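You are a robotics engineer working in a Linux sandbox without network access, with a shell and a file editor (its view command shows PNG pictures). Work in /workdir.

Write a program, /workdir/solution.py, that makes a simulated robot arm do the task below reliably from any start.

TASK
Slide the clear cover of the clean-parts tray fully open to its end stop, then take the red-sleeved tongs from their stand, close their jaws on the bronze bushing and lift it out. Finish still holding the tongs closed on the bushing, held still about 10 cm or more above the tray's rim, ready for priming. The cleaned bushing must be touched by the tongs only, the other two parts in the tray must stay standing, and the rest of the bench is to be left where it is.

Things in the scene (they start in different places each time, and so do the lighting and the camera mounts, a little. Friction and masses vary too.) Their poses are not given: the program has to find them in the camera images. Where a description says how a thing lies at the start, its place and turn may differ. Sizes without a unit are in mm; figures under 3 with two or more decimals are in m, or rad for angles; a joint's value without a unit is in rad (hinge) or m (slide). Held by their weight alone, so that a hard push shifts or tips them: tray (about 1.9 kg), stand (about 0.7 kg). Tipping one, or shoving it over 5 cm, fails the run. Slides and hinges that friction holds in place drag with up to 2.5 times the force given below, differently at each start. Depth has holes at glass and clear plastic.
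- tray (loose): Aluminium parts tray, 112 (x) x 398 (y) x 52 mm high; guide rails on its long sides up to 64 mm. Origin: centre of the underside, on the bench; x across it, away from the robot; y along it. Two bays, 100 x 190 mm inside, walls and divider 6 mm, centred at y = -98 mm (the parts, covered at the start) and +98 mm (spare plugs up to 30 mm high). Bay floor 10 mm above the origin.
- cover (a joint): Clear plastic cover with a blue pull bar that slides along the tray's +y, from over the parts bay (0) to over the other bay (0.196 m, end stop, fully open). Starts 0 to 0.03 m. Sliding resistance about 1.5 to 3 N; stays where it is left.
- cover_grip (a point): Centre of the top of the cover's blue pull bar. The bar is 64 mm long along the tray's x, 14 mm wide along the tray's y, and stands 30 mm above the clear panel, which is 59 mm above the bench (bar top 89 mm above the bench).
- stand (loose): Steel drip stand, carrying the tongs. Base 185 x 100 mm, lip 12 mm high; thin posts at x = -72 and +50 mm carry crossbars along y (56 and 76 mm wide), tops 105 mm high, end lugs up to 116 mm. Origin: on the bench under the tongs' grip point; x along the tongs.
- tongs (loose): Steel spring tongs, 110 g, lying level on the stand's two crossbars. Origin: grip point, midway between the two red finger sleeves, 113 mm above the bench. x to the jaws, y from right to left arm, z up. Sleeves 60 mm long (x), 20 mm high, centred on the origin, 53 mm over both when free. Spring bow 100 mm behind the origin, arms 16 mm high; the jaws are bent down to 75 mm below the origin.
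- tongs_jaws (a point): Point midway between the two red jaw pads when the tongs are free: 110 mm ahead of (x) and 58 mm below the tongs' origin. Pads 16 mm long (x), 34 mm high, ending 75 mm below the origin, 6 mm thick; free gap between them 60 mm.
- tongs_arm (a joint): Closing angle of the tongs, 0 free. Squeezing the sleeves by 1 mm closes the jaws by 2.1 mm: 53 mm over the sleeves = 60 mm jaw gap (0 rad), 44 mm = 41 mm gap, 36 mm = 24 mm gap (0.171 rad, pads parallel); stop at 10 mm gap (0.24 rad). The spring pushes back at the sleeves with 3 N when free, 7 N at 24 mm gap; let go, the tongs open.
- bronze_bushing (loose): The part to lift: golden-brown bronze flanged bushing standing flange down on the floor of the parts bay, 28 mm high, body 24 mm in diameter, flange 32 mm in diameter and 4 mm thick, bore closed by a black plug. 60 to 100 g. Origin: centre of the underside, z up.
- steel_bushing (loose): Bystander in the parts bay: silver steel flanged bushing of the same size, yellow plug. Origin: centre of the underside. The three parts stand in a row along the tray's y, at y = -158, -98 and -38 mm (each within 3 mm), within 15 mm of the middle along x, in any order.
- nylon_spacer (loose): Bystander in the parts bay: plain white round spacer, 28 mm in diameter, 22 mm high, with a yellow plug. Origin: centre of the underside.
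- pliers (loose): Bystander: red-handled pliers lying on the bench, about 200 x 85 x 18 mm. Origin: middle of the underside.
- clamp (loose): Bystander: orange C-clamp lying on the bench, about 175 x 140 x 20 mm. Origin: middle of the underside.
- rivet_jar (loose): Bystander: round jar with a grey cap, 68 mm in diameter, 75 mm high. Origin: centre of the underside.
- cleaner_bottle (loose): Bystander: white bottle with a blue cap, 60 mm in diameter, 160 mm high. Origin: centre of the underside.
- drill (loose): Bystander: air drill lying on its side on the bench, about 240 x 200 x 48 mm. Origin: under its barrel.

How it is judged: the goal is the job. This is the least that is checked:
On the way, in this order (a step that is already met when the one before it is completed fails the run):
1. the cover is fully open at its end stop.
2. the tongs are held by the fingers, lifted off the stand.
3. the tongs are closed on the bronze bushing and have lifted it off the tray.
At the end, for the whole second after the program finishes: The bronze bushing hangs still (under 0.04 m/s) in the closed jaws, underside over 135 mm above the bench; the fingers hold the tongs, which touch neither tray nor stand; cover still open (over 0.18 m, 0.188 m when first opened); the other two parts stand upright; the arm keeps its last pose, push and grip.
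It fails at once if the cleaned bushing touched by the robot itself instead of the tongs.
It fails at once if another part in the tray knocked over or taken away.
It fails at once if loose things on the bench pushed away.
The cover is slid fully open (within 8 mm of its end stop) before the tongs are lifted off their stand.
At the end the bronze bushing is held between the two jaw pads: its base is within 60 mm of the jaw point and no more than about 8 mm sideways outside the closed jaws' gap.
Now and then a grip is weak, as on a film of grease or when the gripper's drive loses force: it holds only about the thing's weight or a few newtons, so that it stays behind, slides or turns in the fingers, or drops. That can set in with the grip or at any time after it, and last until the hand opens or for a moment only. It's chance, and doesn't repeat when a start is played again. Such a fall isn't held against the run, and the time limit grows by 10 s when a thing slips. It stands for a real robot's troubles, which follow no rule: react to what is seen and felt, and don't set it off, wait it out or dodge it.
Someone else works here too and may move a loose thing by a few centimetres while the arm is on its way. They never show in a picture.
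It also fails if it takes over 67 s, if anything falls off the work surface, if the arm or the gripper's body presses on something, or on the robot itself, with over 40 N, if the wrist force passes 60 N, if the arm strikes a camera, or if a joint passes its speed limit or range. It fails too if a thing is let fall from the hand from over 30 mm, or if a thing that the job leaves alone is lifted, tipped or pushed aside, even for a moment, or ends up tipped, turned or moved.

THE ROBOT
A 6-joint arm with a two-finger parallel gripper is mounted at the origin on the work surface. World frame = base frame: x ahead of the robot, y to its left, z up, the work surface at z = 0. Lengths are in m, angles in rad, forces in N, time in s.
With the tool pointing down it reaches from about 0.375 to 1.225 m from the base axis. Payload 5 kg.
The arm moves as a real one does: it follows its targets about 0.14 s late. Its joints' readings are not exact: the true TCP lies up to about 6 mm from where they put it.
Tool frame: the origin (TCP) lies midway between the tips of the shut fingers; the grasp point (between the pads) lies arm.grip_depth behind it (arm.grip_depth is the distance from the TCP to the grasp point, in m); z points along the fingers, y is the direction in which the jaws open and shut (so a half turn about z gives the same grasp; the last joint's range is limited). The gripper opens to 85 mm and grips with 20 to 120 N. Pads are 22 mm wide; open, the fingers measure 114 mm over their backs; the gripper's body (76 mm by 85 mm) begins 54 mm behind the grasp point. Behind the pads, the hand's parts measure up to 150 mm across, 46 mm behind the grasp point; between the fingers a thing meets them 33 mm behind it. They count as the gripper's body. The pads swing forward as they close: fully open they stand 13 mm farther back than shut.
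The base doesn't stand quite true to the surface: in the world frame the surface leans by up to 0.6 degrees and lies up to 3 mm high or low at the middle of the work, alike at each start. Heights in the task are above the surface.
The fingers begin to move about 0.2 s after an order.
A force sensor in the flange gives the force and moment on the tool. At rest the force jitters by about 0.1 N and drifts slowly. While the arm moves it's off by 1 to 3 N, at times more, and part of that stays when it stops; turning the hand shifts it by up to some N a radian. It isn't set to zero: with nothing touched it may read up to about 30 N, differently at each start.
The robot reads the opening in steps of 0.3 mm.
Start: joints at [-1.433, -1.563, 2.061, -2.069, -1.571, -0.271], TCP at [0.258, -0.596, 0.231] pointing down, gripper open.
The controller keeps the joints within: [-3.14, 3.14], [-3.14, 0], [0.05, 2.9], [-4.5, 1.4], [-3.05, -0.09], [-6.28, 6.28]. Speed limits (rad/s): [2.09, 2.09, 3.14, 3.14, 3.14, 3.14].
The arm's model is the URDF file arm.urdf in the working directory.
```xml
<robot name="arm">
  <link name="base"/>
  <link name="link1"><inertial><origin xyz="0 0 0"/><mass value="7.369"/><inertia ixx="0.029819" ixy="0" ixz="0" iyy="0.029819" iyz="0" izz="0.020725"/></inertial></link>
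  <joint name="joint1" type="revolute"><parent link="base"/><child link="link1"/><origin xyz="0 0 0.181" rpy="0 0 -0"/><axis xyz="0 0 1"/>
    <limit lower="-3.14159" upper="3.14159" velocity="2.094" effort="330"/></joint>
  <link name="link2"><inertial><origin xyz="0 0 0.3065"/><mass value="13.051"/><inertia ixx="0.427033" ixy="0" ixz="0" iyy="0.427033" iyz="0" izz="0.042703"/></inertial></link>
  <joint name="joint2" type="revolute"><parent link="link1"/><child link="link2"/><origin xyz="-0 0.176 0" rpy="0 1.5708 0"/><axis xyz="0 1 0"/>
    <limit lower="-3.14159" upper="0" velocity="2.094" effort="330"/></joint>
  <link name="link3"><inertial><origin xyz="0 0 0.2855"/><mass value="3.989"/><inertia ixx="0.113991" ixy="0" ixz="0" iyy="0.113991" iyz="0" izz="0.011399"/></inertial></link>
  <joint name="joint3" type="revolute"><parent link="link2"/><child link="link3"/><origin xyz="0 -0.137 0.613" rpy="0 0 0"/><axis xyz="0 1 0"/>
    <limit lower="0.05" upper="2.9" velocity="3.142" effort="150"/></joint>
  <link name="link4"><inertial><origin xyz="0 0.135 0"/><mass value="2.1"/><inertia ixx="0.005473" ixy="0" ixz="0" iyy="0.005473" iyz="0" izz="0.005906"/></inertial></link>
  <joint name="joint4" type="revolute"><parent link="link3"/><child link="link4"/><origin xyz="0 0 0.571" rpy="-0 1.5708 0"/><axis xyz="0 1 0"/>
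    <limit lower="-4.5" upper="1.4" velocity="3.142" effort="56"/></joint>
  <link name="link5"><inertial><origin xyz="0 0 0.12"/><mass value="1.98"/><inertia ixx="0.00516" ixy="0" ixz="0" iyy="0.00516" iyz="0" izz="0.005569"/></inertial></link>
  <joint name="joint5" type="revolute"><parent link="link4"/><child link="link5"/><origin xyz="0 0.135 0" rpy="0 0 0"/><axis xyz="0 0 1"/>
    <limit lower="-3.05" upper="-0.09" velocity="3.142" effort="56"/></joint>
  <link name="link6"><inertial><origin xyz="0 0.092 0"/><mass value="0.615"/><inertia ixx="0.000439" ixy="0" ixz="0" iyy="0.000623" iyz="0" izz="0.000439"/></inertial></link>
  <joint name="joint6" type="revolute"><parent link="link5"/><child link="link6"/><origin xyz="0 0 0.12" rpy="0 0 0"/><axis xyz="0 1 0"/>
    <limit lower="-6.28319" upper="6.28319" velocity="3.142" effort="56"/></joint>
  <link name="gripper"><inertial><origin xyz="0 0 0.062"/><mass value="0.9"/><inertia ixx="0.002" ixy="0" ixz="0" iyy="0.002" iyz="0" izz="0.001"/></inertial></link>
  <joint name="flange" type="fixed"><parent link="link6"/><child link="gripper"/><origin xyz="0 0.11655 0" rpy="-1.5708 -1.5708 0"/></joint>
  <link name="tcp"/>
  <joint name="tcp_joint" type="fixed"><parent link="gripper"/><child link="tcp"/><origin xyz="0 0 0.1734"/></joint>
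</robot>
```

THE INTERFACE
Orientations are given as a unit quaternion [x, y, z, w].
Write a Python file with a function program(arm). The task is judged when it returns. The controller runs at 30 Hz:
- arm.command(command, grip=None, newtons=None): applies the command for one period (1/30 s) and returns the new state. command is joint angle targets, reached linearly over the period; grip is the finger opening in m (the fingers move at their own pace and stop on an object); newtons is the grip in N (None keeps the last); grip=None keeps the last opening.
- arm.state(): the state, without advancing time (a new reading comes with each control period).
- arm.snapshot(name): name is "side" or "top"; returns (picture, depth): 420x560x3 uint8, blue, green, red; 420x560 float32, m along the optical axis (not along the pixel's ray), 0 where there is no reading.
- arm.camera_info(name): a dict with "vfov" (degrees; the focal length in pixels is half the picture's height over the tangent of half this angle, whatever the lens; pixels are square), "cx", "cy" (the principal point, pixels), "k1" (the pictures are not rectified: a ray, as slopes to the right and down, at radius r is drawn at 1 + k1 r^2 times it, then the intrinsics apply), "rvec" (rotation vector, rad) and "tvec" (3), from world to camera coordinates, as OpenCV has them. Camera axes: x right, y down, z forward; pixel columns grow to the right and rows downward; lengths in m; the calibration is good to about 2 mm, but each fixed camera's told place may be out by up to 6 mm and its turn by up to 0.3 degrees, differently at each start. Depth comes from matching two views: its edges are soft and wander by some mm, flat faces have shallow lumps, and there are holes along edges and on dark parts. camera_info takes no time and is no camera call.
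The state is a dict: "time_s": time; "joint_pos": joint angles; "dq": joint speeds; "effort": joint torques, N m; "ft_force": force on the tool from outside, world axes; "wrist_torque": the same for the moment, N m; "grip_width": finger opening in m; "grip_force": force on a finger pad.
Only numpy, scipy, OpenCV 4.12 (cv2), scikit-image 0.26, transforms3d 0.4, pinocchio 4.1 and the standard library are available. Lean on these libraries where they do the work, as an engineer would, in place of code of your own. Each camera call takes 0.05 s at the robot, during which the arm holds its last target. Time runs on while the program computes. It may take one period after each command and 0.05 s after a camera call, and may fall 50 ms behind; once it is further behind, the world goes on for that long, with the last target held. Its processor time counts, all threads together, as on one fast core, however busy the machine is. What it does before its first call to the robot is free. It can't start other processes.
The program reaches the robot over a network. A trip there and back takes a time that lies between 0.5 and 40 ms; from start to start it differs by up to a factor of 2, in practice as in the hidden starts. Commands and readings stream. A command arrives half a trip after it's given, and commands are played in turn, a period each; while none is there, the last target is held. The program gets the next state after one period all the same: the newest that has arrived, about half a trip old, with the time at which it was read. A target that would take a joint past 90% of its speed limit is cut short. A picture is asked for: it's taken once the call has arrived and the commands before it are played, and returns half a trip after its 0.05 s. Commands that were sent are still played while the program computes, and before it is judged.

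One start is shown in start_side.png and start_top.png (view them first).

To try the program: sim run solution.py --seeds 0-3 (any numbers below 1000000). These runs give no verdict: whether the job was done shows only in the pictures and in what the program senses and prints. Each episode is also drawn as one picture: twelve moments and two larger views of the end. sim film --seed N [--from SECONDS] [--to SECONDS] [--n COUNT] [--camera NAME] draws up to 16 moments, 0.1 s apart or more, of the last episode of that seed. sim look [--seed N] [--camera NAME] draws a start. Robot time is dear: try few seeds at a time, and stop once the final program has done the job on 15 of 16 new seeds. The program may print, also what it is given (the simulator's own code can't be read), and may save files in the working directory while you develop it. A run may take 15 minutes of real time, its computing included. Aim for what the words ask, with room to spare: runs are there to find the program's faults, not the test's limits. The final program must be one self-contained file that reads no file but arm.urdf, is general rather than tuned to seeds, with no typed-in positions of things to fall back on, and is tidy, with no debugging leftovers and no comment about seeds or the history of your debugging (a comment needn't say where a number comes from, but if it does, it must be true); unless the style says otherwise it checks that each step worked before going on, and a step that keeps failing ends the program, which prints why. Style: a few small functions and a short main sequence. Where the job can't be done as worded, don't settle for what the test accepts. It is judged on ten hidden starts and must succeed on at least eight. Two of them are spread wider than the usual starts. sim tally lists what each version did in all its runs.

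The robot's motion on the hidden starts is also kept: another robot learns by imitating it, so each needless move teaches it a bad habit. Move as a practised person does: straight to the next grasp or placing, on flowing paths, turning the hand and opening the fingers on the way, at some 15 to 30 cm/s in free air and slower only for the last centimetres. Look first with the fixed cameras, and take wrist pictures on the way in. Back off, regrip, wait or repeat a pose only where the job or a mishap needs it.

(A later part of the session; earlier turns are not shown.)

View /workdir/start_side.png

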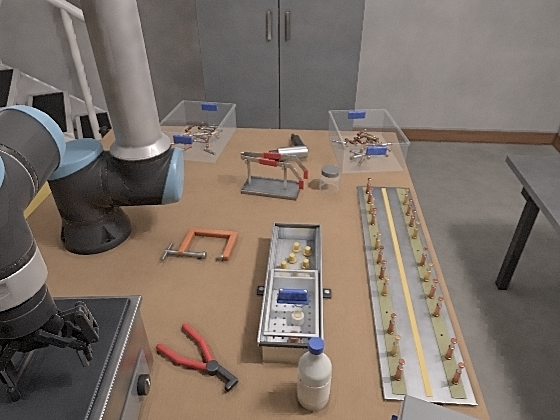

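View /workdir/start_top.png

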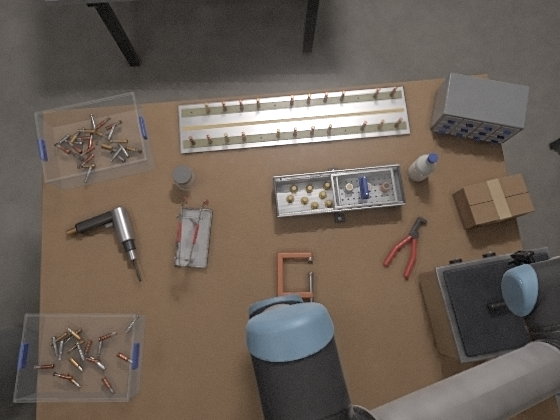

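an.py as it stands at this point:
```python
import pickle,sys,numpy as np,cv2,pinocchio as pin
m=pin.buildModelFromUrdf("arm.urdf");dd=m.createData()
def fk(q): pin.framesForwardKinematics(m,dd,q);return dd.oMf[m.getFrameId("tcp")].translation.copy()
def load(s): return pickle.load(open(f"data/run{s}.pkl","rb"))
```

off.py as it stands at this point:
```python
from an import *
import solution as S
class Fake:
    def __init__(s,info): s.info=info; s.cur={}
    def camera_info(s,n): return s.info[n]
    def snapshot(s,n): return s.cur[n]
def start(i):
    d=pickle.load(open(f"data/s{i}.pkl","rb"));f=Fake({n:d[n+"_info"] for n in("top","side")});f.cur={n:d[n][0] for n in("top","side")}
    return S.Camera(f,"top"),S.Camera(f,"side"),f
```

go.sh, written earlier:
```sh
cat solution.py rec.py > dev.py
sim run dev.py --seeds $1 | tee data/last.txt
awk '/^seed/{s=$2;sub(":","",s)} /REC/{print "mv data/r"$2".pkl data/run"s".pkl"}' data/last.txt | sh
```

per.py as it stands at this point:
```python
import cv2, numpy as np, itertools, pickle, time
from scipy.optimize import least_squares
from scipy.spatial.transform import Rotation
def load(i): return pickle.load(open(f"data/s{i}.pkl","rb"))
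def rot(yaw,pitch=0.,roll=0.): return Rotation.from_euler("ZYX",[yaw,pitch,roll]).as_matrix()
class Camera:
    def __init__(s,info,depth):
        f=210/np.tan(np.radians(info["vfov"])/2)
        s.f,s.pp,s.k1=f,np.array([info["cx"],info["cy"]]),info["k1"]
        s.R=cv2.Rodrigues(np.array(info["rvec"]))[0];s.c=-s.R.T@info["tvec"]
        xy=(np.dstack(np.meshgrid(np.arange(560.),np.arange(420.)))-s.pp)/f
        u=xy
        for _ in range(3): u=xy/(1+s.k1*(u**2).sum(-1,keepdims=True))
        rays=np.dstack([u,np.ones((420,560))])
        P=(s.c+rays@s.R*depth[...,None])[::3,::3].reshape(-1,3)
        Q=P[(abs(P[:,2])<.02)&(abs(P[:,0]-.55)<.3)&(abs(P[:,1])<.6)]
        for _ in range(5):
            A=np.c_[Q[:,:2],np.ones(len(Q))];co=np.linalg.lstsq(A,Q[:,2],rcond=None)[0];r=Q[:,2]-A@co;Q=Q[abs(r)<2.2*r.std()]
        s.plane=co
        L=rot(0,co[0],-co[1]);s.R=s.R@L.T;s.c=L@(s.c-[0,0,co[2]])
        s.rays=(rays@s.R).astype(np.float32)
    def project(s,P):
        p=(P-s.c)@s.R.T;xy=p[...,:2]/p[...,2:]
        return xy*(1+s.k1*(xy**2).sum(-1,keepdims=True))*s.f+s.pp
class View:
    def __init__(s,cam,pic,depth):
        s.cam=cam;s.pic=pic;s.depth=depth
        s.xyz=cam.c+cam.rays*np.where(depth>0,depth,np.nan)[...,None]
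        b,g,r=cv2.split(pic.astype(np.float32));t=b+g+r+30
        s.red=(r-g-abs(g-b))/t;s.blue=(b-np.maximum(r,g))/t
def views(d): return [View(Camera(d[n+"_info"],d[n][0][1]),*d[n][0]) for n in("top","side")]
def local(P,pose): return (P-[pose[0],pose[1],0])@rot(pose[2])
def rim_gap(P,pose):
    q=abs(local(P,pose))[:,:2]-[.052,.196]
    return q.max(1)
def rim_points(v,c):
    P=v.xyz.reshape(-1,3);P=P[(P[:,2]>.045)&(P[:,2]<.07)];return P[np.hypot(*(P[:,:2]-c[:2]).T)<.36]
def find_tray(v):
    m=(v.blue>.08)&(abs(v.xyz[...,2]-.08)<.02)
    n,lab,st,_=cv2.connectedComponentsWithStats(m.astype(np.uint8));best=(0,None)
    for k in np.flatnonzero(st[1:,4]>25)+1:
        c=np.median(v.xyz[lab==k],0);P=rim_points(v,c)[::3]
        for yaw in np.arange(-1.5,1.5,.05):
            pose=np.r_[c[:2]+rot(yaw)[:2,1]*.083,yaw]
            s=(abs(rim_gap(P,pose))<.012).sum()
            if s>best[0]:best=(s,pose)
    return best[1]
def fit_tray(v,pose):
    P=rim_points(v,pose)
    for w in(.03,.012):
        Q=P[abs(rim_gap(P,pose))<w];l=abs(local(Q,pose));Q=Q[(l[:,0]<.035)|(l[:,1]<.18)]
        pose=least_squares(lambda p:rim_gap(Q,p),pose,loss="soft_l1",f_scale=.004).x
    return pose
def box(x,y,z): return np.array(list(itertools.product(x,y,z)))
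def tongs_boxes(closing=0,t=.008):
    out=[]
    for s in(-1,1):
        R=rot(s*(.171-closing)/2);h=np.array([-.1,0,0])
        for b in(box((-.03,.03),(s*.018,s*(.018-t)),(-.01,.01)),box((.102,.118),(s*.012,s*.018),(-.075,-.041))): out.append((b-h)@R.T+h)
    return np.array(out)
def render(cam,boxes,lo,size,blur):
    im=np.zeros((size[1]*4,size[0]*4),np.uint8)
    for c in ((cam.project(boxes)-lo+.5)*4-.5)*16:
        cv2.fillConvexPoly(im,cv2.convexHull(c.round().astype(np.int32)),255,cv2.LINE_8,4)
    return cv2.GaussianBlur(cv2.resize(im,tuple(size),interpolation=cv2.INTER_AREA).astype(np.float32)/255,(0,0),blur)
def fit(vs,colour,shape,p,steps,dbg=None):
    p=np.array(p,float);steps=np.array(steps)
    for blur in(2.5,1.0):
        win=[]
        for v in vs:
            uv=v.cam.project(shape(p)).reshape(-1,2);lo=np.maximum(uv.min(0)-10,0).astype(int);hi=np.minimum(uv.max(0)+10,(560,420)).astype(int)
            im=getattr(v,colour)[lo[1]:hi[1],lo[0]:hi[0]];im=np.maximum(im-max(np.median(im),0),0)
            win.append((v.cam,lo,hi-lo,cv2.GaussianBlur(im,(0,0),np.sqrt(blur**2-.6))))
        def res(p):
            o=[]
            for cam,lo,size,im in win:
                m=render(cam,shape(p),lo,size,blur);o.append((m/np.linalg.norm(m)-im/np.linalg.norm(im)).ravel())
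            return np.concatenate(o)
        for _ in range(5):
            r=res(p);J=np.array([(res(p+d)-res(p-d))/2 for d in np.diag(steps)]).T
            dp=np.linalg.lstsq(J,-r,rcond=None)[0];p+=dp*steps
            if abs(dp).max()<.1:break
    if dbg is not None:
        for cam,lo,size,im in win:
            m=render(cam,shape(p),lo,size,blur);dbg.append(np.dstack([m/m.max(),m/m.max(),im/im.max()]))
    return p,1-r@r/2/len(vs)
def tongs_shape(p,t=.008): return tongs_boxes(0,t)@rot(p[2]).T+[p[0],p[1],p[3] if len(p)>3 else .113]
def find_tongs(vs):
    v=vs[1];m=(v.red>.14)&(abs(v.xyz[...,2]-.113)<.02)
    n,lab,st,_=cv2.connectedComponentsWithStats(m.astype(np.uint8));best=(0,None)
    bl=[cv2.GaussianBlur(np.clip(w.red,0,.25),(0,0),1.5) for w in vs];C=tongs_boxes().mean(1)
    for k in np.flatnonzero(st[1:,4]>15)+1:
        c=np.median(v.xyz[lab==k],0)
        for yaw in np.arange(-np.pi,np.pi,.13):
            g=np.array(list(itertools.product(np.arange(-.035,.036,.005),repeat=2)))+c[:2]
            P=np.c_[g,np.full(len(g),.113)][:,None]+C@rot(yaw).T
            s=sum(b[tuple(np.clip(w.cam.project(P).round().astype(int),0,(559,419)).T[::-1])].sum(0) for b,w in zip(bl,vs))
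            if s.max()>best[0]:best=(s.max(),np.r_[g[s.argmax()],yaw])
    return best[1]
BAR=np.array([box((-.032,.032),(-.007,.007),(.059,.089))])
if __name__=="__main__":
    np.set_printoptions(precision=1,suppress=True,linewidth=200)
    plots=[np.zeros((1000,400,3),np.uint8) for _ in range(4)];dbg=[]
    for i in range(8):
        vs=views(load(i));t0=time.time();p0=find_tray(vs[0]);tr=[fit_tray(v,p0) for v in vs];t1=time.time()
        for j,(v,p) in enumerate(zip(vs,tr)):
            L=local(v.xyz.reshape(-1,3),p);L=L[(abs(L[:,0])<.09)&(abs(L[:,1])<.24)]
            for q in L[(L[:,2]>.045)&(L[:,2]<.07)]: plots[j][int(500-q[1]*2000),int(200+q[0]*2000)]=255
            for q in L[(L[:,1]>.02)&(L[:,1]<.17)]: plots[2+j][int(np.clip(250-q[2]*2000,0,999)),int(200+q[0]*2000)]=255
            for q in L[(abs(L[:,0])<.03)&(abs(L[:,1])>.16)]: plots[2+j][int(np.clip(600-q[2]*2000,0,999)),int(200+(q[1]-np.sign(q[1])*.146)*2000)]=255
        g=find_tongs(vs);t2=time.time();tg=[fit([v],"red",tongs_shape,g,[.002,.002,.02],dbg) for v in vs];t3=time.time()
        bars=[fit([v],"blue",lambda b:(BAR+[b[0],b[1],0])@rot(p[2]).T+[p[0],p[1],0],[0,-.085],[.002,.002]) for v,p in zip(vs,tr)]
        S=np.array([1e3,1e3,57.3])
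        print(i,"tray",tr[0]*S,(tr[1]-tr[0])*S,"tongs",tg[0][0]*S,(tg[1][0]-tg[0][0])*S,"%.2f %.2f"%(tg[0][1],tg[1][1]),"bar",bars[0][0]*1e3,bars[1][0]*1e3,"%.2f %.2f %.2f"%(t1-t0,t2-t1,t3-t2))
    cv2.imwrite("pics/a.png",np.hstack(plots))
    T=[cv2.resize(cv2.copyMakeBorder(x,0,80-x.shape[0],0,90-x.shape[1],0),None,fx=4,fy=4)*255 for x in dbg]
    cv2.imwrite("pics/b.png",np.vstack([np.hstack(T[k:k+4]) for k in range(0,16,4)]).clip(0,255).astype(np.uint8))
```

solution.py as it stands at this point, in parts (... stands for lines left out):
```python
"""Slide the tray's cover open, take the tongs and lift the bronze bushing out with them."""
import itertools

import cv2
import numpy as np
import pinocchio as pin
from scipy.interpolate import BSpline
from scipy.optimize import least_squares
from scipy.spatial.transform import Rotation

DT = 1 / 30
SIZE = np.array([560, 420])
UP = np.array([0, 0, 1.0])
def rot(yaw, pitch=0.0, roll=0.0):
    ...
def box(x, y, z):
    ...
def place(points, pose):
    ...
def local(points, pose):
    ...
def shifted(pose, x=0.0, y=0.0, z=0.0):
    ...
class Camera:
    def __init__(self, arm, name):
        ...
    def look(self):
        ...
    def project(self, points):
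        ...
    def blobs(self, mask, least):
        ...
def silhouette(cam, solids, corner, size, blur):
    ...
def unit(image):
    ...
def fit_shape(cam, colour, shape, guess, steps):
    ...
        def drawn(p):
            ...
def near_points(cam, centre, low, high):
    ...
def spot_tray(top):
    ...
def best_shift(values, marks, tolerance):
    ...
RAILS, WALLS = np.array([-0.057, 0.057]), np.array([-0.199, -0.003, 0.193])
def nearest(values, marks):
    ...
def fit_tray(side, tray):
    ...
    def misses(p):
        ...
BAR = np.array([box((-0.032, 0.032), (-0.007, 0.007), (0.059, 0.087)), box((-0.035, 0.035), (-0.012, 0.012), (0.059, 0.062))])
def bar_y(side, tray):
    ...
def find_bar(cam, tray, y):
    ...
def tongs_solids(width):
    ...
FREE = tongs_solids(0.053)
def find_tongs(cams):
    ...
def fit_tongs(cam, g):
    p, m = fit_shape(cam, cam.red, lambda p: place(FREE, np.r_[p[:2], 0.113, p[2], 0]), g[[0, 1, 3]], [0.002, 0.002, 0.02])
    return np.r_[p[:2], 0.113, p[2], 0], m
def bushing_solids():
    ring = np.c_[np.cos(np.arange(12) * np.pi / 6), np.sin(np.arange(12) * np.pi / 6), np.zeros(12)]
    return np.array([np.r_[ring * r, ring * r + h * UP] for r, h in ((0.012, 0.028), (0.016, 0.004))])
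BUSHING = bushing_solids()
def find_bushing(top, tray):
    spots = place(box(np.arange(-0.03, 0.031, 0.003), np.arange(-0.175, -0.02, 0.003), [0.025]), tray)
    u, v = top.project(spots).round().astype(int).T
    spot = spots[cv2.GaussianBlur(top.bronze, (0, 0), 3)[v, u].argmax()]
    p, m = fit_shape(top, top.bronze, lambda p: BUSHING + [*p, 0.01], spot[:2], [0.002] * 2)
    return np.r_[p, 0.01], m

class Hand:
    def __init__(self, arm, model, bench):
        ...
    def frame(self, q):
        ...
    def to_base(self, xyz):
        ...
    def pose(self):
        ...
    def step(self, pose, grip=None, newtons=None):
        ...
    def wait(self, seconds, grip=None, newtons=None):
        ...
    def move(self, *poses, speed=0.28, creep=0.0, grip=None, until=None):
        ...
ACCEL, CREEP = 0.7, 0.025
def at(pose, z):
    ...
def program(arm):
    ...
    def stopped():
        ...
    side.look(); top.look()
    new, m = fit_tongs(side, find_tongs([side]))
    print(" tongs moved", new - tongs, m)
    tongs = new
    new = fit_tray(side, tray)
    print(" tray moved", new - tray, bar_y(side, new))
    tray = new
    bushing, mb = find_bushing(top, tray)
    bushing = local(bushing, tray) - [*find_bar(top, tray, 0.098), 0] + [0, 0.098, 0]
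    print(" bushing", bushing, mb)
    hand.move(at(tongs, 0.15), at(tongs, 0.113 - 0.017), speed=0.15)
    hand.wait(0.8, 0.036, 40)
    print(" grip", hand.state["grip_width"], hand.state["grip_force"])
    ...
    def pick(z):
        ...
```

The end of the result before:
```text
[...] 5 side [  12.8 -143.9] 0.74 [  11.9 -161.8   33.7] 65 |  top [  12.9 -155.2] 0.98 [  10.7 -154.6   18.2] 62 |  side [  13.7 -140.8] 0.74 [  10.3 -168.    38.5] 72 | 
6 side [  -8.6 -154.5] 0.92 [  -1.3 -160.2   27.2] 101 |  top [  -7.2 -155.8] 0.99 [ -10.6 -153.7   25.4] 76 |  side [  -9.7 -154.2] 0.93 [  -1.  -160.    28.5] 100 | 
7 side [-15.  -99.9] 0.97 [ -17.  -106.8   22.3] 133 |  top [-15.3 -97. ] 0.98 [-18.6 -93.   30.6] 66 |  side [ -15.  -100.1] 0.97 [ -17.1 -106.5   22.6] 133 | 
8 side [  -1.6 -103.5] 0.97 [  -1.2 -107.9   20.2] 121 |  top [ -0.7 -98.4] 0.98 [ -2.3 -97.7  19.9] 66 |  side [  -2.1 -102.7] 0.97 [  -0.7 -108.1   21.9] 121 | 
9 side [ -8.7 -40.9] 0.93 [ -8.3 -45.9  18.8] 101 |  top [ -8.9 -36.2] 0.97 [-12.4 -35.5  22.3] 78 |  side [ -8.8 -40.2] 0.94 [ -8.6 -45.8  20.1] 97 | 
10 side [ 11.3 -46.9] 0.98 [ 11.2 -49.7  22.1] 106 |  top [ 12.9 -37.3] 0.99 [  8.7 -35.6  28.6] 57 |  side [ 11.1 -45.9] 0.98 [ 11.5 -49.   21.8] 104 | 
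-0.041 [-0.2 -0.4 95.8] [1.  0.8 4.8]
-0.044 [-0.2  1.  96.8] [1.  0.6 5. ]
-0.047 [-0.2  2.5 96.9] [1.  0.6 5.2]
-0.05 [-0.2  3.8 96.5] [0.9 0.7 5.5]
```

```bash
cd /workdir; cat > an6.py <<'E'
from an import *
for s in(7,9):
    r=load(s);L=r["log"];prev=None
    for i,(q,g,st) in enumerate(L):
        if g is not None and g!=prev:
            prev=g
            if g<.046 and i>20: print(s,g," ".join("%.1f/%.1f(%.0f)"%(x[2]["grip_width"]*1e3,x[2]["grip_force"],x[2]["ft_force"][2]-st["ft_force"][2]) for x in L[i:i+28]))
    k=[x[1] for x in r["snaps"]];print(k)
    print(np.round([x[2]["grip_force"] for x in L[k[5]+40:k[6]:3]],1))
    print([round(np.linalg.norm(fk(q)-fk(st["joint_pos"]))*1e3,1) for q,g,st in L[k[6]-18:k[6]]])
E
python3 an6.py
```

```text
7 0.036 85.0/0.0(0) 85.0/0.0(-1) 85.0/0.0(-0) 85.0/0.0(-1) 85.0/0.0(-0) 85.0/0.0(-0) 83.5/0.0(-0) 79.4/0.0(0) 75.0/0.6(2) 70.6/0.4(0) 65.9/0.2(1) 60.9/2.2(5) 56.3/2.5(5) 51.0/2.8(6) 46.0/6.5(13) 41.0/8.2(15) 36.9/8.8(16) 36.3/8.8(15) 36.3/8.8(15) 36.3/8.8(15) 36.3/8.8(15) 36.3/8.8(15) 36.3/8.8(15) 36.3/8.8(15) 36.3/8.8(15) 36.3/8.7(14) 36.3/7.6(9) 36.0/6.8(1)
7 0.045 36.0/6.8(0) 36.0/6.8(0) 36.0/6.8(0) 36.0/6.8(1) 36.0/6.8(1) 36.0/6.8(1) 37.5/7.3(1) 42.2/5.6(1) 44.8/4.6(1) 45.1/4.5(1) 45.1/4.5(1) 45.1/4.5(1) 45.1/4.5(1) 45.1/4.5(1) 45.1/4.5(1) 45.1/4.5(1) 45.1/4.5(1) 45.1/4.5(2) 45.1/4.5(1) 45.1/4.5(1) 45.1/4.5(1) 45.1/4.5(1) 45.1/4.5(2) 45.1/4.5(1) 45.1/4.5(-0) 45.1/4.5(-0) 45.1/4.5(-0) 45.1/4.5(-0)
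7 0.02 45.1/4.5(0) 45.1/4.5(0) 45.1/4.5(-0) 45.1/4.5(-0) 45.1/4.5(0) 45.1/4.5(0) 43.7/4.2(0) 39.3/5.6(0) 35.2/44.4(-1) 35.2/41.7(-0) 35.2/41.7(-0) 35.2/41.7(0) 35.2/41.7(-0) 35.2/41.7(-0) 35.2/41.7(-0) 35.2/41.7(-0) 35.2/41.7(-0) 35.2/41.7(-0) 35.2/41.7(-0) 35.2/41.7(-0) 35.2/41.7(-0) 35.2/41.7(-0) 35.2/41.7(-1) 35.2/41.7(-1) 35.2/41.6(-1) 35.2/41.6(-2) 35.2/41.6(-2) 35.2/41.6(-3)
[0, 0, 73, 142, 226, 226, 390, 417, 482]
[8.8 7.6 6.7 6.7 6.8 6.8 6.8 6.8 6.8 6.8 6.8 6.8 6.8 6.8 6.8 6.8 6.8 6.8
 6.8 6.8 6.8 6.8 6.8 6.8 6.8 6.8 6.8 6.8 6.8 6.8 6.8 6.8 6.8 6.8 6.8 6.8
 6.8 6.8 6.8 4.6 4.5 4.5]
[np.float64(15.0), np.float64(11.6), np.float64(8.4), np.float64(5.7), np.float64(3.7), np.float64(2.2), np.float64(1.3), np.float64(0.8), np.float64(0.5), np.float64(0.3), np.float64(0.2), np.float64(0.2), np.float64(0.1), np.float64(0.1), np.float64(0.1), np.float64(0.1), np.float64(0.1), np.float64(0.1)]
9 0.036 85.0/0.0(0) 85.0/0.0(-1) 85.0/0.0(-1) 85.0/0.0(-1) 85.0/0.0(-1) 85.0/0.0(-1) 84.4/0.0(-1) 80.6/0.0(-0) 76.2/0.0(0) 71.5/0.0(-0) 67.1/0.0(-0) 62.1/0.0(-0) 57.4/0.4(1) 52.4/4.4(8) 47.5/5.6(10) 42.2/7.2(13) 37.2/7.9(12) 36.3/8.2(12) 36.3/8.3(12) 36.3/8.3(12) 36.3/8.3(12) 36.3/8.3(12) 36.3/8.3(12) 36.3/8.3(12) 36.3/8.3(12) 36.3/8.3(12) 36.0/7.5(8) 36.0/6.9(-0)
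9 0.045 36.0/6.9(0) 36.0/6.9(0) 36.0/6.9(1) 36.0/6.9(1) 36.0/6.9(1) 36.0/6.9(1) 36.6/7.6(1) 41.0/6.0(1) 44.5/4.7(1) 44.8/4.6(1) 45.1/4.6(1) 45.1/4.6(1) 45.1/4.6(1) 45.1/4.6(1) 45.1/4.6(1) 45.1/4.6(1) 45.1/4.6(1) 45.1/4.6(2) 45.1/4.6(2) 45.1/4.6(2) 45.1/4.6(2) 45.1/4.6(2) 45.1/4.6(2) 45.1/4.6(1) 45.1/4.6(1) 45.1/4.6(1) 45.1/4.6(1) 45.1/4.6(1)
9 0.02 45.1/4.6(0) 45.1/4.6(0) 45.1/4.6(-0) 45.1/4.6(0) 45.1/4.6(0) 45.1/4.6(0) 44.5/4.2(0) 40.4/4.9(0) 35.7/13.3(0) 35.2/42.0(0) 35.2/41.9(0) 35.2/41.9(0) 35.2/41.9(0) 35.2/41.9(0) 35.2/41.9(0) 35.2/41.9(0) 35.2/41.9(0) 35.2/41.9(0) 35.2/41.9(0) 35.2/41.9(0) 35.2/41.9(0) 35.2/41.9(0) 35.2/41.9(0) 35.2/41.9(-0) 35.2/41.9(-1) 35.2/41.8(-2) 35.2/41.8(-2) 35.2/41.8(-2)
[0, 0, 79, 149, 215, 215, 351, 378, 443]
[8.3 6.9 6.9 6.9 6.9 6.9 6.9 6.9 6.9 6.9 6.9 6.9 6.9 6.9 6.9 6.9 6.9 6.9
 6.9 6.9 6.9 6.9 6.9 6.9 6.9 6.9 6.9 6.9 6.9 7.6 4.6 4.6]
[np.float64(17.0), np.float64(13.4), np.float64(10.0), np.float64(7.0), np.float64(4.6), np.float64(2.9), np.float64(1.8), np.float64(1.1), np.float64(0.6), np.float64(0.4), np.float64(0.2), np.float64(0.2), np.float64(0.1), np.float64(0.1), np.float64(0.1), np.float64(0.1), np.float64(0.1), np.float64(0.1)]
```

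```bash
cd /workdir; cp solution.py old.py; cat > solution.py <<'E'
"""Slide the tray's cover open, take the tongs and lift the bronze bushing out with them.

A pose is (x, y, z, yaw, pitch, roll) in m and rad, in the side camera's view of the world,
levelled so that the bench is z = 0. The hand's pose has no turn when it points straight
down with its fingers opening along y.
"""
import itertools

import cv2
import numpy as np
import pinocchio as pin
from scipy.interpolate import BSpline
from scipy.optimize import least_squares
from scipy.spatial.transform import Rotation

DT = 1 / 30
SPEED, CREEP, ACCEL = 0.28, 0.025, 0.7
SIZE = np.array([560, 420])
UP = np.array([0, 0, 1.0])
TRIES = 4
TRAVEL_Z = 0.21

RAILS = np.array([-0.057, 0.057])           # tray x of the rails' tops
WALLS = np.array([-0.199, -0.003, 0.193])   # tray y of the walls' faces towards the side camera
BAR_AT_STOP, BAR_HALF_WIDTH = 0.098, 0.007
FLOOR_Z, STAND_Z = 0.010, 0.113
JAW_TIPS = np.array([0.110, 0, -0.075])     # in the tongs' frame
GRASP_DEPTH = 0.017                         # the sleeves' middle is held this far behind the TCP
TONGS_TILT = 0.17                           # nose down in the tray, so that the shanks clear the rail
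# Finger openings: wide, round the pull bar, and for a jaw gap of 41 mm, 24 mm and the least.
WIDE, STRADDLE, JAWS_READY, JAWS_PARALLEL, JAWS_SHUT = 0.085, 0.044, 0.045, 0.036, 0.020


class Failure(Exception):
    """The job can't be carried on."""


# ---------------------------------------------------------------- geometry and shapes

def rot(yaw, pitch=0.0, roll=0.0):
    return Rotation.from_euler("ZYX", [yaw, pitch, roll]).as_matrix()


def place(points, pose):
    return points @ rot(*pose[3:]).T + pose[:3]


def local(points, pose):
    return (points - pose[:3]) @ rot(*pose[3:])


def shifted(pose, x=0.0, y=0.0, z=0.0):
    return np.r_[place(np.array([x, y, z]), pose), pose[3:]]


def at(pose, z):
    return np.r_[pose[:2], z, pose[3:]]


def level(x, y, yaw, z=0.0):
    return np.array([x, y, z, yaw, 0, 0])


def grid(x, y, z):
    return np.array(list(itertools.product(x, y, z)))


def cylinder(radius, height):
    angles = np.arange(12) * np.pi / 6
    ring = radius * np.c_[np.cos(angles), np.sin(angles), np.zeros(12)]
    return np.r_[ring, ring + height * UP]


def tongs_solids(width):
    """Corners of the right and left sleeve, jaw pad and shank, given the width over the sleeves."""
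    sleeve = grid((-0.030, 0.030), (0.010, 0.018), (-0.010, 0.010))
    pad = grid((0.102, 0.118), (0.012, 0.018), (-0.075, -0.041))
    shank = np.r_[grid((0.057, 0.076), (0.013, 0.016), [0]), grid((0.094, 0.113), (0.013, 0.016), [-0.041])]
    bow = np.array([-0.1, 0, 0])
    return np.array([(part * [1, side, 1] - bow) @ rot(side * (width - JAWS_PARALLEL) / 0.2).T + bow
                     for part in (sleeve, pad, shank) for side in (-1, 1)])


FREE_TONGS = tongs_solids(0.053)
BUSHING = np.array([cylinder(0.012, 0.028), cylinder(0.016, 0.004)])
BAR = np.array([grid((-0.032, 0.032), (-0.007, 0.007), (0.059, 0.087)),
                grid((-0.035, 0.035), (-0.012, 0.012), (0.059, 0.062))])


# ---------------------------------------------------------------- seeing

class Camera:
    """A fixed camera, levelled on the bench, with the points and colour scores of its last picture."""

    def __init__(self, arm, name):
        self.arm, self.name = arm, name
        info = arm.camera_info(name)
        self.focal = SIZE[1] / 2 / np.tan(np.radians(info["vfov"]) / 2)
        self.centre, self.k1 = np.array([info["cx"], info["cy"]]), info["k1"]
        self.R = cv2.Rodrigues(np.array(info["rvec"]))[0]
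        self.eye = -self.R.T @ info["tvec"]
        slopes = drawn = (np.dstack(np.meshgrid(*map(np.arange, SIZE))) - self.centre) / self.focal
        for _ in range(3):
            slopes = drawn / (1 + self.k1 * (slopes ** 2).sum(-1, keepdims=True))
        self.rays = np.dstack([slopes, np.ones(SIZE[::-1])]) @ self.R
        self.look()
        self.bench = fit_bench(self.xyz[::3, ::3].reshape(-1, 3))
        self.correct(rot(0, self.bench[0], -self.bench[1]), -self.bench[2] * UP)

    def correct(self, turn, shift):
        self.R, self.rays = self.R @ turn.T, self.rays @ turn.T
        self.eye, self.xyz = turn @ self.eye + shift, self.xyz @ turn.T + shift

    def look(self):
        picture, depth = self.arm.snapshot(self.name)
        self.xyz = self.eye + self.rays * np.where(depth > 0, depth, np.nan)[..., None]
        b, g, r = cv2.split(picture.astype(np.float32))
        total = b + g + r + 30
        self.red = (r - g - abs(g - b)) / total
        self.blue = (b - np.maximum(r, g)) / total
        self.bronze = np.minimum(r - g, 2 * (g - b)) / total

    def project(self, points):
        p = (points - self.eye) @ self.R.T
        slopes = p[..., :2] / p[..., 2:]
        return slopes * (1 + self.k1 * (slopes ** 2).sum(-1, keepdims=True)) * self.focal + self.centre

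    def sample(self, image, points):
        pixels = np.clip(self.project(points).round().astype(int), 0, SIZE - 1)
        return image[pixels[..., 1], pixels[..., 0]]

    def between(self, low, high):
        return (self.xyz[..., 2] > low) & (self.xyz[..., 2] < high)

    def near(self, pose, low, high):
        points = self.xyz[self.between(low, high)]
        return points[np.hypot(*(points[:, :2] - pose[:2]).T) < 0.36]

    def blobs(self, mask, least):
        _, labels, stats, _ = cv2.connectedComponentsWithStats(mask.astype(np.uint8))
        return [np.median(self.xyz[labels == k], 0) for k in np.flatnonzero(stats[1:, 4] > least) + 1]


def fit_bench(points):
    """The bench as (a, b, c) of z = a x + b y + c."""
    points = points[(abs(points - [0.55, 0, 0]) < [0.3, 0.6, 0.02]).all(1)]
    for _ in range(5):
        A = np.c_[points[:, :2], np.ones(len(points))]
        plane = np.linalg.lstsq(A, points[:, 2], rcond=None)[0]
        miss = points[:, 2] - A @ plane
        points = points[abs(miss) < 2.2 * miss.std()]
    return plane


def unit(image):
    return image.ravel() / (np.linalg.norm(image) + 1e-9)


def silhouette(cam, solids, coloured, corner, size, blur):
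    """Draw convex solids from far to near. The first `coloured` show; the others only hide them."""
    fine = np.zeros(size[::-1] * 4, np.uint8)
    outlines = ((((cam.project(solids) - corner + 0.5) * 4 - 0.5) * 16).round()).astype(np.int32)
    for k in np.argsort(-np.linalg.norm(solids.mean(1) - cam.eye, axis=1)):
        cv2.fillConvexPoly(fine, cv2.convexHull(outlines[k]), 255 if k < coloured else 0, cv2.LINE_8, 4)
    image = cv2.resize(fine, tuple(size), interpolation=cv2.INTER_AREA)
    return cv2.GaussianBlur(image.astype(np.float32), (0, 0), blur)


def fit_shape(views, shape, coloured, guess, steps):
    """Fit the solids shape(p) to (camera, colour score) views. Returns p and the match, 1 at best."""
    p = np.array(guess, float)
    for blur in (3.0, 1.0):
        windows, seen = [], []
        for cam, colour in views:
            pixels = cam.project(shape(p)[:coloured]).reshape(-1, 2)
            lo = np.clip(pixels.min(0) - 4 - 2 * blur, 0, SIZE - 2).astype(int)
            hi = np.clip(pixels.max(0) + 5 + 2 * blur, lo + 2, SIZE).astype(int)
            patch = colour[lo[1]:hi[1], lo[0]:hi[0]]
            patch = np.maximum(patch - max(np.median(patch), 0), 0)
            windows.append((cam, lo, hi - lo))
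            seen.extend(unit(cv2.GaussianBlur(patch, (0, 0), np.sqrt(blur ** 2 - 0.6))))
        seen = np.array(seen)

        def drawn(p):
            solids = shape(p)
            return np.concatenate([unit(silhouette(cam, solids, coloured, lo, size, blur))
                                   for cam, lo, size in windows])

        for _ in range(6):
            J = np.array([drawn(p + d) - drawn(p - d) for d in np.diag(steps)]).T / 2
            change = np.linalg.lstsq(J, seen - drawn(p), rcond=None)[0].clip(-5, 5)
            p += change * steps
            if abs(change).max() < 0.1:
                break
    return p, drawn(p) @ seen / len(views)


def spot_tray(top):
    """Rough pose of the closed tray: the blue bar that has a rim round it."""
    best, most = None, 60
    for bar in top.blobs((top.blue > 0.08) & top.between(0.06, 0.10), 25):
        rim = top.near(bar, 0.045, 0.07)[::3]
        for yaw in np.arange(-1.5, 1.5, 0.05):
            tray = shifted(level(*bar[:2], yaw), y=0.083)
            support = (abs((abs(local(rim, tray))[:, :2] - [0.057, 0.196]).max(1)) < 0.012).sum()
            if support > most:
                best, most = tray, support
    if best is None:
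        raise Failure("the tray isn't to be seen")
    return best


def best_shift(values, marks, tolerance):
    """How many values lie on the marks at best, and the marks' shift for that."""
    shifts = np.arange(-0.07, 0.071, 0.002)
    values, spots = np.sort(values), shifts[:, None] + marks
    support = (values.searchsorted(spots + tolerance) - values.searchsorted(spots - tolerance)).sum(1)
    return support.max(), shifts[support.argmax()]


def off_marks(values, marks):
    return values - marks[abs(values[:, None] - marks).argmin(1)]


def fit_tray(side, guess):
    """The tray's pose from the depth of its rails and cross walls, within 7 cm of the guess."""
    rails, walls = side.near(guess, 0.053, 0.07), side.near(guess, 0.018, 0.045)
    rails = rails[(abs(local(rails, guess)[:, :2]) < [0.17, 0.2]).all(1)]
    turned = [level(*guess[:2], guess[3] + turn) for turn in np.arange(-0.4, 0.41, 0.02)]
    across = [best_shift(local(rails, pose)[:, 0], RAILS, 0.005) for pose in turned]
    tray = shifted(turned[across.index(max(across))], x=max(across)[1])
    walls = walls[abs(local(walls, tray)[:, 0]) < 0.042]
    start = shifted(tray, y=best_shift(local(walls, tray)[:, 1], WALLS, 0.003)[1])[[0, 1, 3]]

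    def misses(p):
        return off_marks(local(rails, level(*p))[:, 0], RAILS), off_marks(local(walls, level(*p))[:, 1], WALLS)

    off_rails, off_walls = misses(start)
    rails, walls = rails[abs(off_rails) < 0.012], walls[abs(off_walls) < 0.007]
    if len(rails) < 100 or len(walls) < 40:
        raise Failure("the tray's rails and walls aren't to be seen")
    fit = least_squares(lambda p: np.concatenate(misses(p)), start, loss="soft_l1", f_scale=0.003, xtol=1e-4)
    return level(*fit.x)


def find_bar(side, tray):
    """The pull bar's y in the tray, from the depth of its near face."""
    face = local(side.xyz[(side.blue > 0.06) & side.between(0.066, 0.082)], tray)
    face = face[(abs(face[:, :2]) < [0.04, 0.15]).all(1)]
    if len(face) < 8:
        raise Failure("the pull bar isn't to be seen")
    return np.median(face[:, 1]) + BAR_HALF_WIDTH


def guess_tongs(cams, heights, pitches, count):
    """The likeliest poses that put sleeves and pads on red, round the red spots in the first camera."""
    reds = [cv2.GaussianBlur(cam.red.clip(0, 0.25), (0, 0), 1.5) for cam in cams]
    around = grid(*[np.arange(-0.035, 0.036, 0.005)] * 2, [0])
    halves = np.linspace(-np.pi, np.pi, 48, endpoint=False).reshape(2, -1)
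    found = []
    for spot in cams[0].blobs((cams[0].red > 0.14) & cams[0].between(*heights), 15):
        for yaws, pitch in itertools.product(halves, pitches):
            parts = np.array([FREE_TONGS[:4].mean(1) @ rot(yaw, pitch).T for yaw in yaws])
            points = (spot + around)[:, None, None] + parts
            score = sum(cam.sample(red, points).sum(-1) for cam, red in zip(cams, reds))
            i, j = np.unravel_index(score.argmax(), score.shape)
            found.append((score.max(), [*(spot + around[i]), yaws[j], pitch, 0]))
    return [np.array(pose) for _, pose in sorted(found, reverse=True)[:count]]


def find_tongs_on_stand(side):
    """The pose of the tongs lying level on the stand, or None."""
    fits = [fit_shape([(side, side.red)], lambda p: place(FREE_TONGS, level(*p, STAND_Z)), 4,
                      guess[[0, 1, 3]], [0.002, 0.002, 0.02])
            for guess in guess_tongs([side], (STAND_Z - 0.02, STAND_Z + 0.02), [0], 4)]
    p, match = max(fits, key=lambda fit: fit[1], default=(None, 0))
    return level(*p, STAND_Z) if match > 0.8 else None


def find_tongs_anywhere(side, top):
    """The pose of the tongs wherever they lie, from both cameras."""
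    fits = [fit_shape([(side, side.red), (top, top.red)], lambda p: place(FREE_TONGS, p), 4,
                      guess, [0.002] * 3 + [0.02, 0.02, 0.05])
            for guess in guess_tongs([side, top], (0.015, 0.15), [-0.6, -0.3, 0, 0.3], 10)]
    pose, match = max(fits, key=lambda fit: fit[1], default=(None, 0))
    if match < 0.7 or rot(*pose[3:])[2, 2] < 0.7:
        raise Failure("the tongs don't lie where they can be seen and gripped from above")
    return pose


def find_tongs_in_hand(side, hand):
    """How far ahead and how much nose down the tongs sit in the fingers, from their jaws, and the match."""
    jaws, pose = tongs_solids(hand.width - 0.001)[2:], hand.pose()

    def shape(p):
        return place(place(jaws, np.array([p[0], 0, GRASP_DEPTH, 0, p[1], 0])), pose)

    red = cv2.GaussianBlur(side.red.clip(0, 0.25), (0, 0), 2.5)
    droop = max(np.arange(-0.4, 1.0, 0.04),
                key=lambda a: side.sample(red, shape([0, a])[:2].mean(1)).sum() * (1 - 0.4 * abs(a)))
    (ahead, droop), match = fit_shape([(side, side.red)], shape, 2, [0, droop], [0.002, 0.015])
    return ahead, droop, match


def find_bushing(cam, tray):
    """The bronze bushing's base in the tray's frame, and the match."""
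    x, y, z = local(cam.xyz, tray).transpose(2, 0, 1)
    bronze = np.where((abs(x) < 0.045) & (y > -0.195) & (y < -0.001) & (z < 0.052), cam.bronze, 0)
    spots = grid(np.arange(-0.036, 0.037, 0.003), np.arange(-0.18, -0.015, 0.003), [0.025])
    spot = spots[cam.sample(cv2.GaussianBlur(bronze, (0, 0), 3), place(spots, tray)).argmax()]
    p, match = fit_shape([(cam, bronze)], lambda p: place(BUSHING + [*p, FLOOR_Z], tray), 2, spot[:2], [0.002] * 2)
    return np.r_[p, FLOOR_Z], match


# ---------------------------------------------------------------- moving

class Hand:
    """Moves the gripper along smooth paths. `bench` and `offset` lead from poses to the base frame."""

    def __init__(self, arm, model, bench, offset):
        self.arm, self.model, self.data = arm, model, model.createData()
        self.tcp = model.getFrameId("tcp")
        self.bench, self.offset = bench, offset
        self.read(arm.state())
        self.q = self.joints.copy()
        self.target = self.pose()

    def read(self, state):
        self.joints, self.force = state["joint_pos"], state["ft_force"]
        self.width, self.squeeze = state["grip_width"], state["grip_force"]

    def frame(self, q):
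        pin.framesForwardKinematics(self.model, self.data, q)
        return self.data.oMf[self.tcp]

    def to_base(self, xyz):
        return self.offset + UP * (self.bench @ [*xyz[:2], 1])

    def pose(self):
        frame = self.frame(self.joints)
        turn = Rotation.from_matrix(frame.rotation @ rot(0, 0, np.pi)).as_euler("ZYX")
        return np.r_[frame.translation - self.to_base(frame.translation), turn]

    def correct(self, error):
        """Take in that pose() reads too much by `error`."""
        self.offset = self.offset + error
        self.target = self.target - np.r_[error, 0, 0, 0]

    def step(self, pose, grip=None, newtons=None):
        goal = pin.SE3(rot(*pose[3:]) @ rot(0, 0, np.pi), pose[:3] + self.to_base(pose))
        for _ in range(3):
            error = pin.log(self.frame(self.q).actInv(goal)).vector
            self.q = self.q + np.linalg.solve(pin.computeFrameJacobian(self.model, self.data, self.q, self.tcp), error)
        self.target = pose
        self.read(self.arm.command(self.q, grip, newtons))

    def wait(self, seconds, grip=None, newtons=None):
        for _ in range(round(seconds / DT)):
            self.step(self.target, grip, newtons)

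    def grip(self, width, newtons=None):
        """Move the fingers, and wait until they stand still."""
        self.wait(0.3, width, newtons)
        for _ in range(30):
            before = self.width
            self.wait(2 * DT)
            if abs(self.width - before) < 0.001:
                return

    def move(self, *poses, speed=SPEED, creep=0.0, grip=None, until=None):
        """Go to the last pose, rounding the corners at the others and creeping over the last `creep`
        metres. Returns False if until() cut the move short."""
        degree = min(2, len(poses))
        knots = np.r_[[0] * degree, np.linspace(0, 1, len(poses) + 2 - degree), [1] * degree]
        path = BSpline(knots, np.array([self.target, *poses]), degree)(np.linspace(0, 1, 300))
        times = path_times(path, speed, creep)
        for t in np.arange(DT, times[-1] + DT, DT):
            self.step(np.array([np.interp(t, times, column) for column in path.T]), grip)
            if until and until():
                return False
        return True

    def bump_test(self):
        """A test for whether the hand has run into something since now."""
        free = self.force
        return lambda: np.linalg.norm(self.force - free) > 20

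    def holds_tongs(self):
        return self.squeeze > 1 and self.width > JAWS_SHUT + 0.003

    def holds_bushing(self):
        return self.squeeze > 15 and 0.032 < self.width < 0.043


def path_times(path, speed, creep):
    """When to be at each pose of a path, within the limits on speed and acceleration."""
    steps = np.diff(path, axis=0) * [1, 1, 1, 0.2, 0.2, 0.2]
    ds = np.linalg.norm(steps, axis=1) + 1e-9
    s = ds.cumsum()
    curvature = np.linalg.norm(np.gradient(steps / ds[:, None], axis=0), axis=1) / ds
    v2 = np.minimum(speed ** 2, 2 * ACCEL / (curvature + 1e-9)).clip(CREEP ** 2)
    v2[0] = v2[s >= s[-1] - creep] = CREEP ** 2
    gain = 2 * ACCEL * s
    v2 = np.minimum.accumulate(v2 - gain) + gain
    v2 = np.minimum.accumulate((v2 + gain)[::-1])[::-1] - gain
    return np.r_[0, (ds / np.sqrt(v2)).cumsum()]


# ---------------------------------------------------------------- the job

class Job:
    """The steps of the job, and where the things were last seen."""

    def __init__(self, arm, model):
        self.top, self.side = top, side = Camera(arm, "top"), Camera(arm, "side")
        self.tray = tray = fit_tray(side, spot_tray(top))
        self.bar = find_bar(side, tray)
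        # The pull bar ties the two cameras together; the base frame is taken to lie midway between them.
        bar, _ = fit_shape([(top, top.blue)], lambda p: place(BAR, shifted(tray, *p)), 2, [0, self.bar], [0.002] * 2)
        gap = (shifted(tray, *bar) - shifted(tray, 0, self.bar))[:3]
        top.correct(np.eye(3), -gap)
        self.hand = Hand(arm, model, (top.bench + side.bench) / 2, gap / 2)
        self.home = self.hand.target
        self.stand = find_tongs_on_stand(side)
        if self.stand is None:
            self.stand = find_tongs_anywhere(side, top)
        self.bushing, self.upright = None, True

    def look(self):
        self.side.look()
        self.tray = fit_tray(self.side, self.tray)

    def travel(self, goal, grip=None, until=None):
        """Rise, cross over and come down to the goal in one sweep."""
        start = self.hand.target
        if np.hypot(*(goal - start)[:2]) < 0.05:
            return self.hand.move(at(start, max(start[2], goal[2])), goal, grip=grip, until=until)
        rise = [at(start, z) for z in (start[2] + 0.03, TRAVEL_Z) if start[2] < z <= TRAVEL_Z]
        return self.hand.move(*rise, at(goal, max(goal[2], TRAVEL_Z)), goal, grip=grip, until=until)

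    def open_cover(self):
        """Straddle the pull bar and push it along until the end stop is felt."""
        hand = self.hand
        self.travel(shifted(self.tray, 0, self.bar, 0.115), grip=STRADDLE)
        self.look()
        self.bar = find_bar(self.side, self.tray)
        tray, along = self.tray, rot(self.tray[3])[:, 1]
        lead = STRADDLE / 2 - BAR_HALF_WIDTH
        bumped, drag = hand.bump_test(), []

        def stopped():
            drag.append(-hand.force @ along)
            near_end = local(hand.target[:3], tray)[1] > BAR_AT_STOP + lead - 0.010
            return bumped() or (near_end and drag[-1] > np.median(drag[-10:]) + 2.5)

        # The push runs a little downhill, so that the finger's friction presses the tray onto the bench.
        way = [(self.bar, 0.115), (self.bar, 0.074), (self.bar + lead, 0.074), (BAR_AT_STOP + lead + 0.010, 0.066)]
        hand.move(*[shifted(tray, 0, y, z) for y, z in way], speed=0.18, creep=0.022, until=stopped)
        if bumped():
            hand.move(at(hand.target, 0.115))
        hand.wait(0.15)
        self.look()
        self.bar = find_bar(self.side, self.tray)
        opened = self.bar > BAR_AT_STOP - 0.006
        # With a finger on the bar, the arm's error along the tray can be read off.
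        error = local(hand.pose()[:3], self.tray)[1] - lead - (BAR_AT_STOP if opened else self.bar)
        if abs(error) < 0.02:
            hand.correct(error * along)
        return opened

    def see_bushing(self, least):
        self.top.look()
        self.bushing, match = find_bushing(self.top, self.tray)
        self.upright = match > 0.95
        return match > least

    def survey(self):
        """Take the arm out of the cameras' way, and find the bushing and the tongs."""
        self.travel(self.home, grip=WIDE)
        self.hand.wait(0.2)
        self.look()
        if not self.see_bushing(0.7):
            raise Failure("the bronze bushing isn't in the parts bay")
        return find_tongs_anywhere(self.side, self.top)

    def take_tongs(self, fallen):
        """Grip the tongs by their sleeves, squeezing their arms parallel so that they line up with the hand."""
        hand, tongs = self.hand, None
        if not fallen:
            self.travel(at(self.stand, 0.15), grip=WIDE)
            self.look()
            tongs = find_tongs_on_stand(self.side)
        if tongs is not None:
            self.stand = tongs
        if tongs is None or not self.see_bushing(0.95):
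            tongs = self.survey()
            self.travel(shifted(tongs, z=0.06))
        if not hand.move(shifted(tongs, z=0.037), shifted(tongs, z=-GRASP_DEPTH), speed=0.15, until=hand.bump_test()):
            hand.move(shifted(tongs, z=0.06))
            return False
        hand.grip(JAWS_PARALLEL, 60)
        return hand.holds_tongs() and hand.width < JAWS_PARALLEL + 0.003

    def jaws_at(self, height, ahead=0.0, droop=0.0):
        """The hand's pose that has the jaws' tips round the bushing's axis, at a height over its base."""
        tips = place(self.bushing + height * UP, self.tray)
        tongs = shifted(np.r_[tips, self.tray[3], TONGS_TILT, 0], *-JAW_TIPS + [-0.002, 0, 0])
        return shifted(tongs - [0, 0, 0, 0, droop, 0], -ahead, 0, -GRASP_DEPTH)

    def lift_bushing(self):
        """Carry the tongs over, aim their jaws by the side camera, close them on the bushing and lift it."""
        hand = self.hand

        def slipping():
            return not hand.holds_tongs() or hand.width > JAWS_READY + 0.003

        if not self.travel(self.jaws_at(0.08), grip=JAWS_READY, until=slipping):
            return complain("the tongs slipped on the way")
        hand.wait(0.3)
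        self.look()
        ahead, droop, match = find_tongs_in_hand(self.side, hand)
        if match < 0.6 or abs(droop) > 0.2 or abs(ahead) > 0.022:
            return complain("the tongs have turned in the fingers")
        seen, match = find_bushing(self.side, self.tray)
        if match > 0.8 and (abs(seen - self.bushing)[:2] > [0.008, 0.02]).any():
            return complain("the bushing has been moved")

        depth = 0.010 if self.upright else 0.005
        over, low, down, up = (self.jaws_at(height, ahead, droop) for height in (0.08, 0.065, depth, 0.185))
        if not hand.move(over, low, down, speed=0.15, creep=0.003, until=slipping):
            return complain("the tongs slipped over the tray")
        hand.grip(JAWS_SHUT)
        if hand.holds_bushing():
            hand.move(up, speed=0.18, until=lambda: not hand.holds_bushing())
        if hand.holds_bushing() and self.hold_still():
            return True
        if hand.holds_tongs() and hand.width > 0.032:
            hand.move(down, speed=0.15)
        if hand.holds_tongs() and hand.target[2] < over[2]:
            hand.grip(JAWS_READY)
            hand.move(over, speed=0.15)
        return complain("the jaws don't hold the bushing")

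    def hold_still(self):
        """Check that the bushing hangs high enough; if the tongs have sagged, grip harder and make it up."""
        hand = self.hand
        for _ in range(TRIES):
            hand.wait(0.3)
            self.side.look()
            ahead, droop, _ = find_tongs_in_hand(self.side, hand)
            tips = place(place(JAW_TIPS, np.array([ahead, 0, GRASP_DEPTH, 0, droop, 0])), hand.pose())
            if tips[2] > 0.18 or not hand.holds_bushing():
                break
            hand.wait(DT, JAWS_SHUT, 120)
            hand.move(at(hand.target, hand.target[2] + 0.195 - tips[2]), speed=0.15)
        return hand.holds_bushing()

    def let_go(self):
        """Free the hand for a new grip; tongs still in it go back on the stand. Returns whether they have fallen."""
        hand = self.hand
        if hand.holds_tongs() and np.hypot(*(hand.target - self.stand)[:2]) + abs(hand.target[2] - STAND_Z) > 0.025:
            if self.travel(at(self.stand, TRAVEL_Z), grip=JAWS_PARALLEL, until=lambda: not hand.holds_tongs()):
                hand.wait(0.3)
                self.side.look()
                ahead, droop, _ = find_tongs_in_hand(self.side, hand)
                rest = shifted(self.stand - [0, 0, 0, 0, droop, 0], -ahead, 0, -GRASP_DEPTH)
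                hand.move(at(rest, TRAVEL_Z), at(rest, 0.18), rest, speed=0.15, creep=0.008, until=hand.bump_test())
        hand.grip(WIDE)
        hand.move(shifted(hand.target, z=0.05))
        self.side.look()
        tongs = find_tongs_on_stand(self.side)
        return tongs is None or np.hypot(*(tongs - self.stand)[:2]) > 0.012


def complain(what):
    print("Mishap:", what)
    return False


def program(arm):
    model = pin.buildModelFromUrdf("arm.urdf")
    try:
        job = Job(arm, model)
        if not any(job.open_cover() for _ in range(TRIES)):
            raise Failure("the cover doesn't reach its end stop")
        fallen = False
        for _ in range(TRIES):
            if job.take_tongs(fallen) and job.lift_bushing():
                print("Done: the bushing hangs in the tongs.")
                return
            fallen = job.let_go()
        raise Failure("the tongs or the bushing keep slipping")
    except Failure as why:
        print("Stopped:", why)
E
cat > trace.py <<'E'

def _tr(name):
    f=globals()[name]
    def g(*a,**k):
        r=f(*a,**k)
        fm=lambda x: None if x is None else np.round(np.hstack(x) if isinstance(x,tuple) else x,4).tolist()
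        print(" ",name,getattr(a[0],"name",""),fm(r)); return r
    globals()[name]=g
for _n in ("fit_tray","find_bar","find_tongs_on_stand","find_tongs_anywhere","find_tongs_in_hand","find_bushing"): _tr(_n)
_c=Hand.correct
Hand.correct=lambda s,e:(print("  touch",e.round(4)),_c(s,e))
E
sed -i 's/cat solution.py rec.py/cat solution.py trace.py $2 rec.py/' go.sh; mv trace.py tr_.py; sed -i 's/trace.py/tr_.py/' go.sh
cat > an7.py <<'E'
from off import *
import time
np.set_printoptions(precision=3,suppress=True,linewidth=200)
M=pin.buildModelFromUrdf("arm.urdf")
for s in range(0,11):
    r=load(s);f=Fake(r["info"]);f.cur={n:x for n,k,x in r["snaps"][:2]};f.state=lambda:r["log"][0][2]
    t=time.time();J=S.Job(f,M);t1=time.time();a=S.find_tongs_anywhere(J.side,J.top);t2=time.time()
    f.cur["side"]=r["snaps"][4][2];J.side.look();b=S.find_tongs_on_stand(J.side);t3=time.time()
    o=[]
    for n,k,x in (r["snaps"][6],r["snaps"][-1 if s>2 else -2]):
        f.cur["side"]=x;J.side.look();J.hand.read(r["log"][k-1][2]);o.append(np.array(S.find_tongs_in_hand(J.side,J.hand)))
    print(s,J.stand[[0,1,3]],a-J.stand,(b-J.stand)[[0,1,3]],*o,"%.2f %.2f %.2f"%(t1-t,t2-t1,t3-t2))
E
python3 an7.py
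```

```text
0 [ 0.54   0.236 -0.077] [ 0.003  0.003 -0.001 -0.008  0.012  0.025] [-0.     0.     0.001] [ 0.001 -0.006  0.929] [ 0.003 -0.091  0.903] 0.17 0.37 0.03
1 [ 0.512  0.357 -0.306] [ 0.     0.009 -0.005  0.     0.003  0.004] [0.    0.    0.001] [-0.    -0.002  0.931] [0.002 0.027 0.93 ] 0.15 0.42 0.04
2 [ 0.504  0.215 -0.273] [ 0.002  0.008 -0.005 -0.01   0.016  0.05 ] [-0.001 -0.     0.001] [0.001 0.015 0.9  ] [0.009 0.072 0.811] 0.12 0.41 0.05
3 [ 0.528  0.313 -0.392] [ 0.001 -0.002  0.001 -0.011  0.009  0.041] [ 0.     0.001 -0.005] [-0.003 -0.018  0.942] [0.    0.028 0.932] 0.11 0.53 0.04
4 [0.468 0.293 0.016] [ 0.003  0.003 -0.    -0.003  0.022  0.012] [ 0.    -0.     0.005] [0.003 0.037 0.946] [0.007 0.069 0.942] 0.11 0.36 0.02
5 [0.463 0.247 0.322] [ 0.002  0.005 -0.001 -0.019  0.032  0.022] [ 0.    -0.001  0.004] [0.005 0.053 0.931] [0.01  0.085 0.875] 0.14 0.40 0.05
6 [ 0.52   0.233 -0.258] [ 0.001  0.003 -0.002  0.013  0.035  0.035] [-0.    -0.001  0.003] [-0.003  0.004  0.952] [0.001 0.04  0.887] 0.12 0.43 0.05
7 [ 0.513  0.406 -0.536] [ 0.001  0.01  -0.005 -0.02  -0.006  0.041] [ 0.    -0.    -0.001] [0.001 0.06  0.926] [0.006 0.1   0.905] 0.13 0.52 0.04
8 [ 0.495  0.274 -0.397] [ 0.002  0.002 -0.001 -0.009  0.01   0.038] [ 0.     0.001 -0.005] [0.001 0.046 0.929] [0.004 0.078 0.945] 0.12 0.44 0.05
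9 [ 0.42   0.355 -0.09 ] [ 0.002  0.005 -0.002 -0.029 -0.     0.063] [ 0.    -0.001  0.004] [0.003 0.04  0.937] [0.007 0.069 0.921] 0.12 0.38 0.05
10 [ 0.425  0.23  -0.683] [ 0.002  0.011 -0.008 -0.038 -0.025  0.015] [ 0.     0.    -0.001] [0.041 0.428 0.623] [ 0.003 -0.294  0.503] 0.12 0.41 0.04
```

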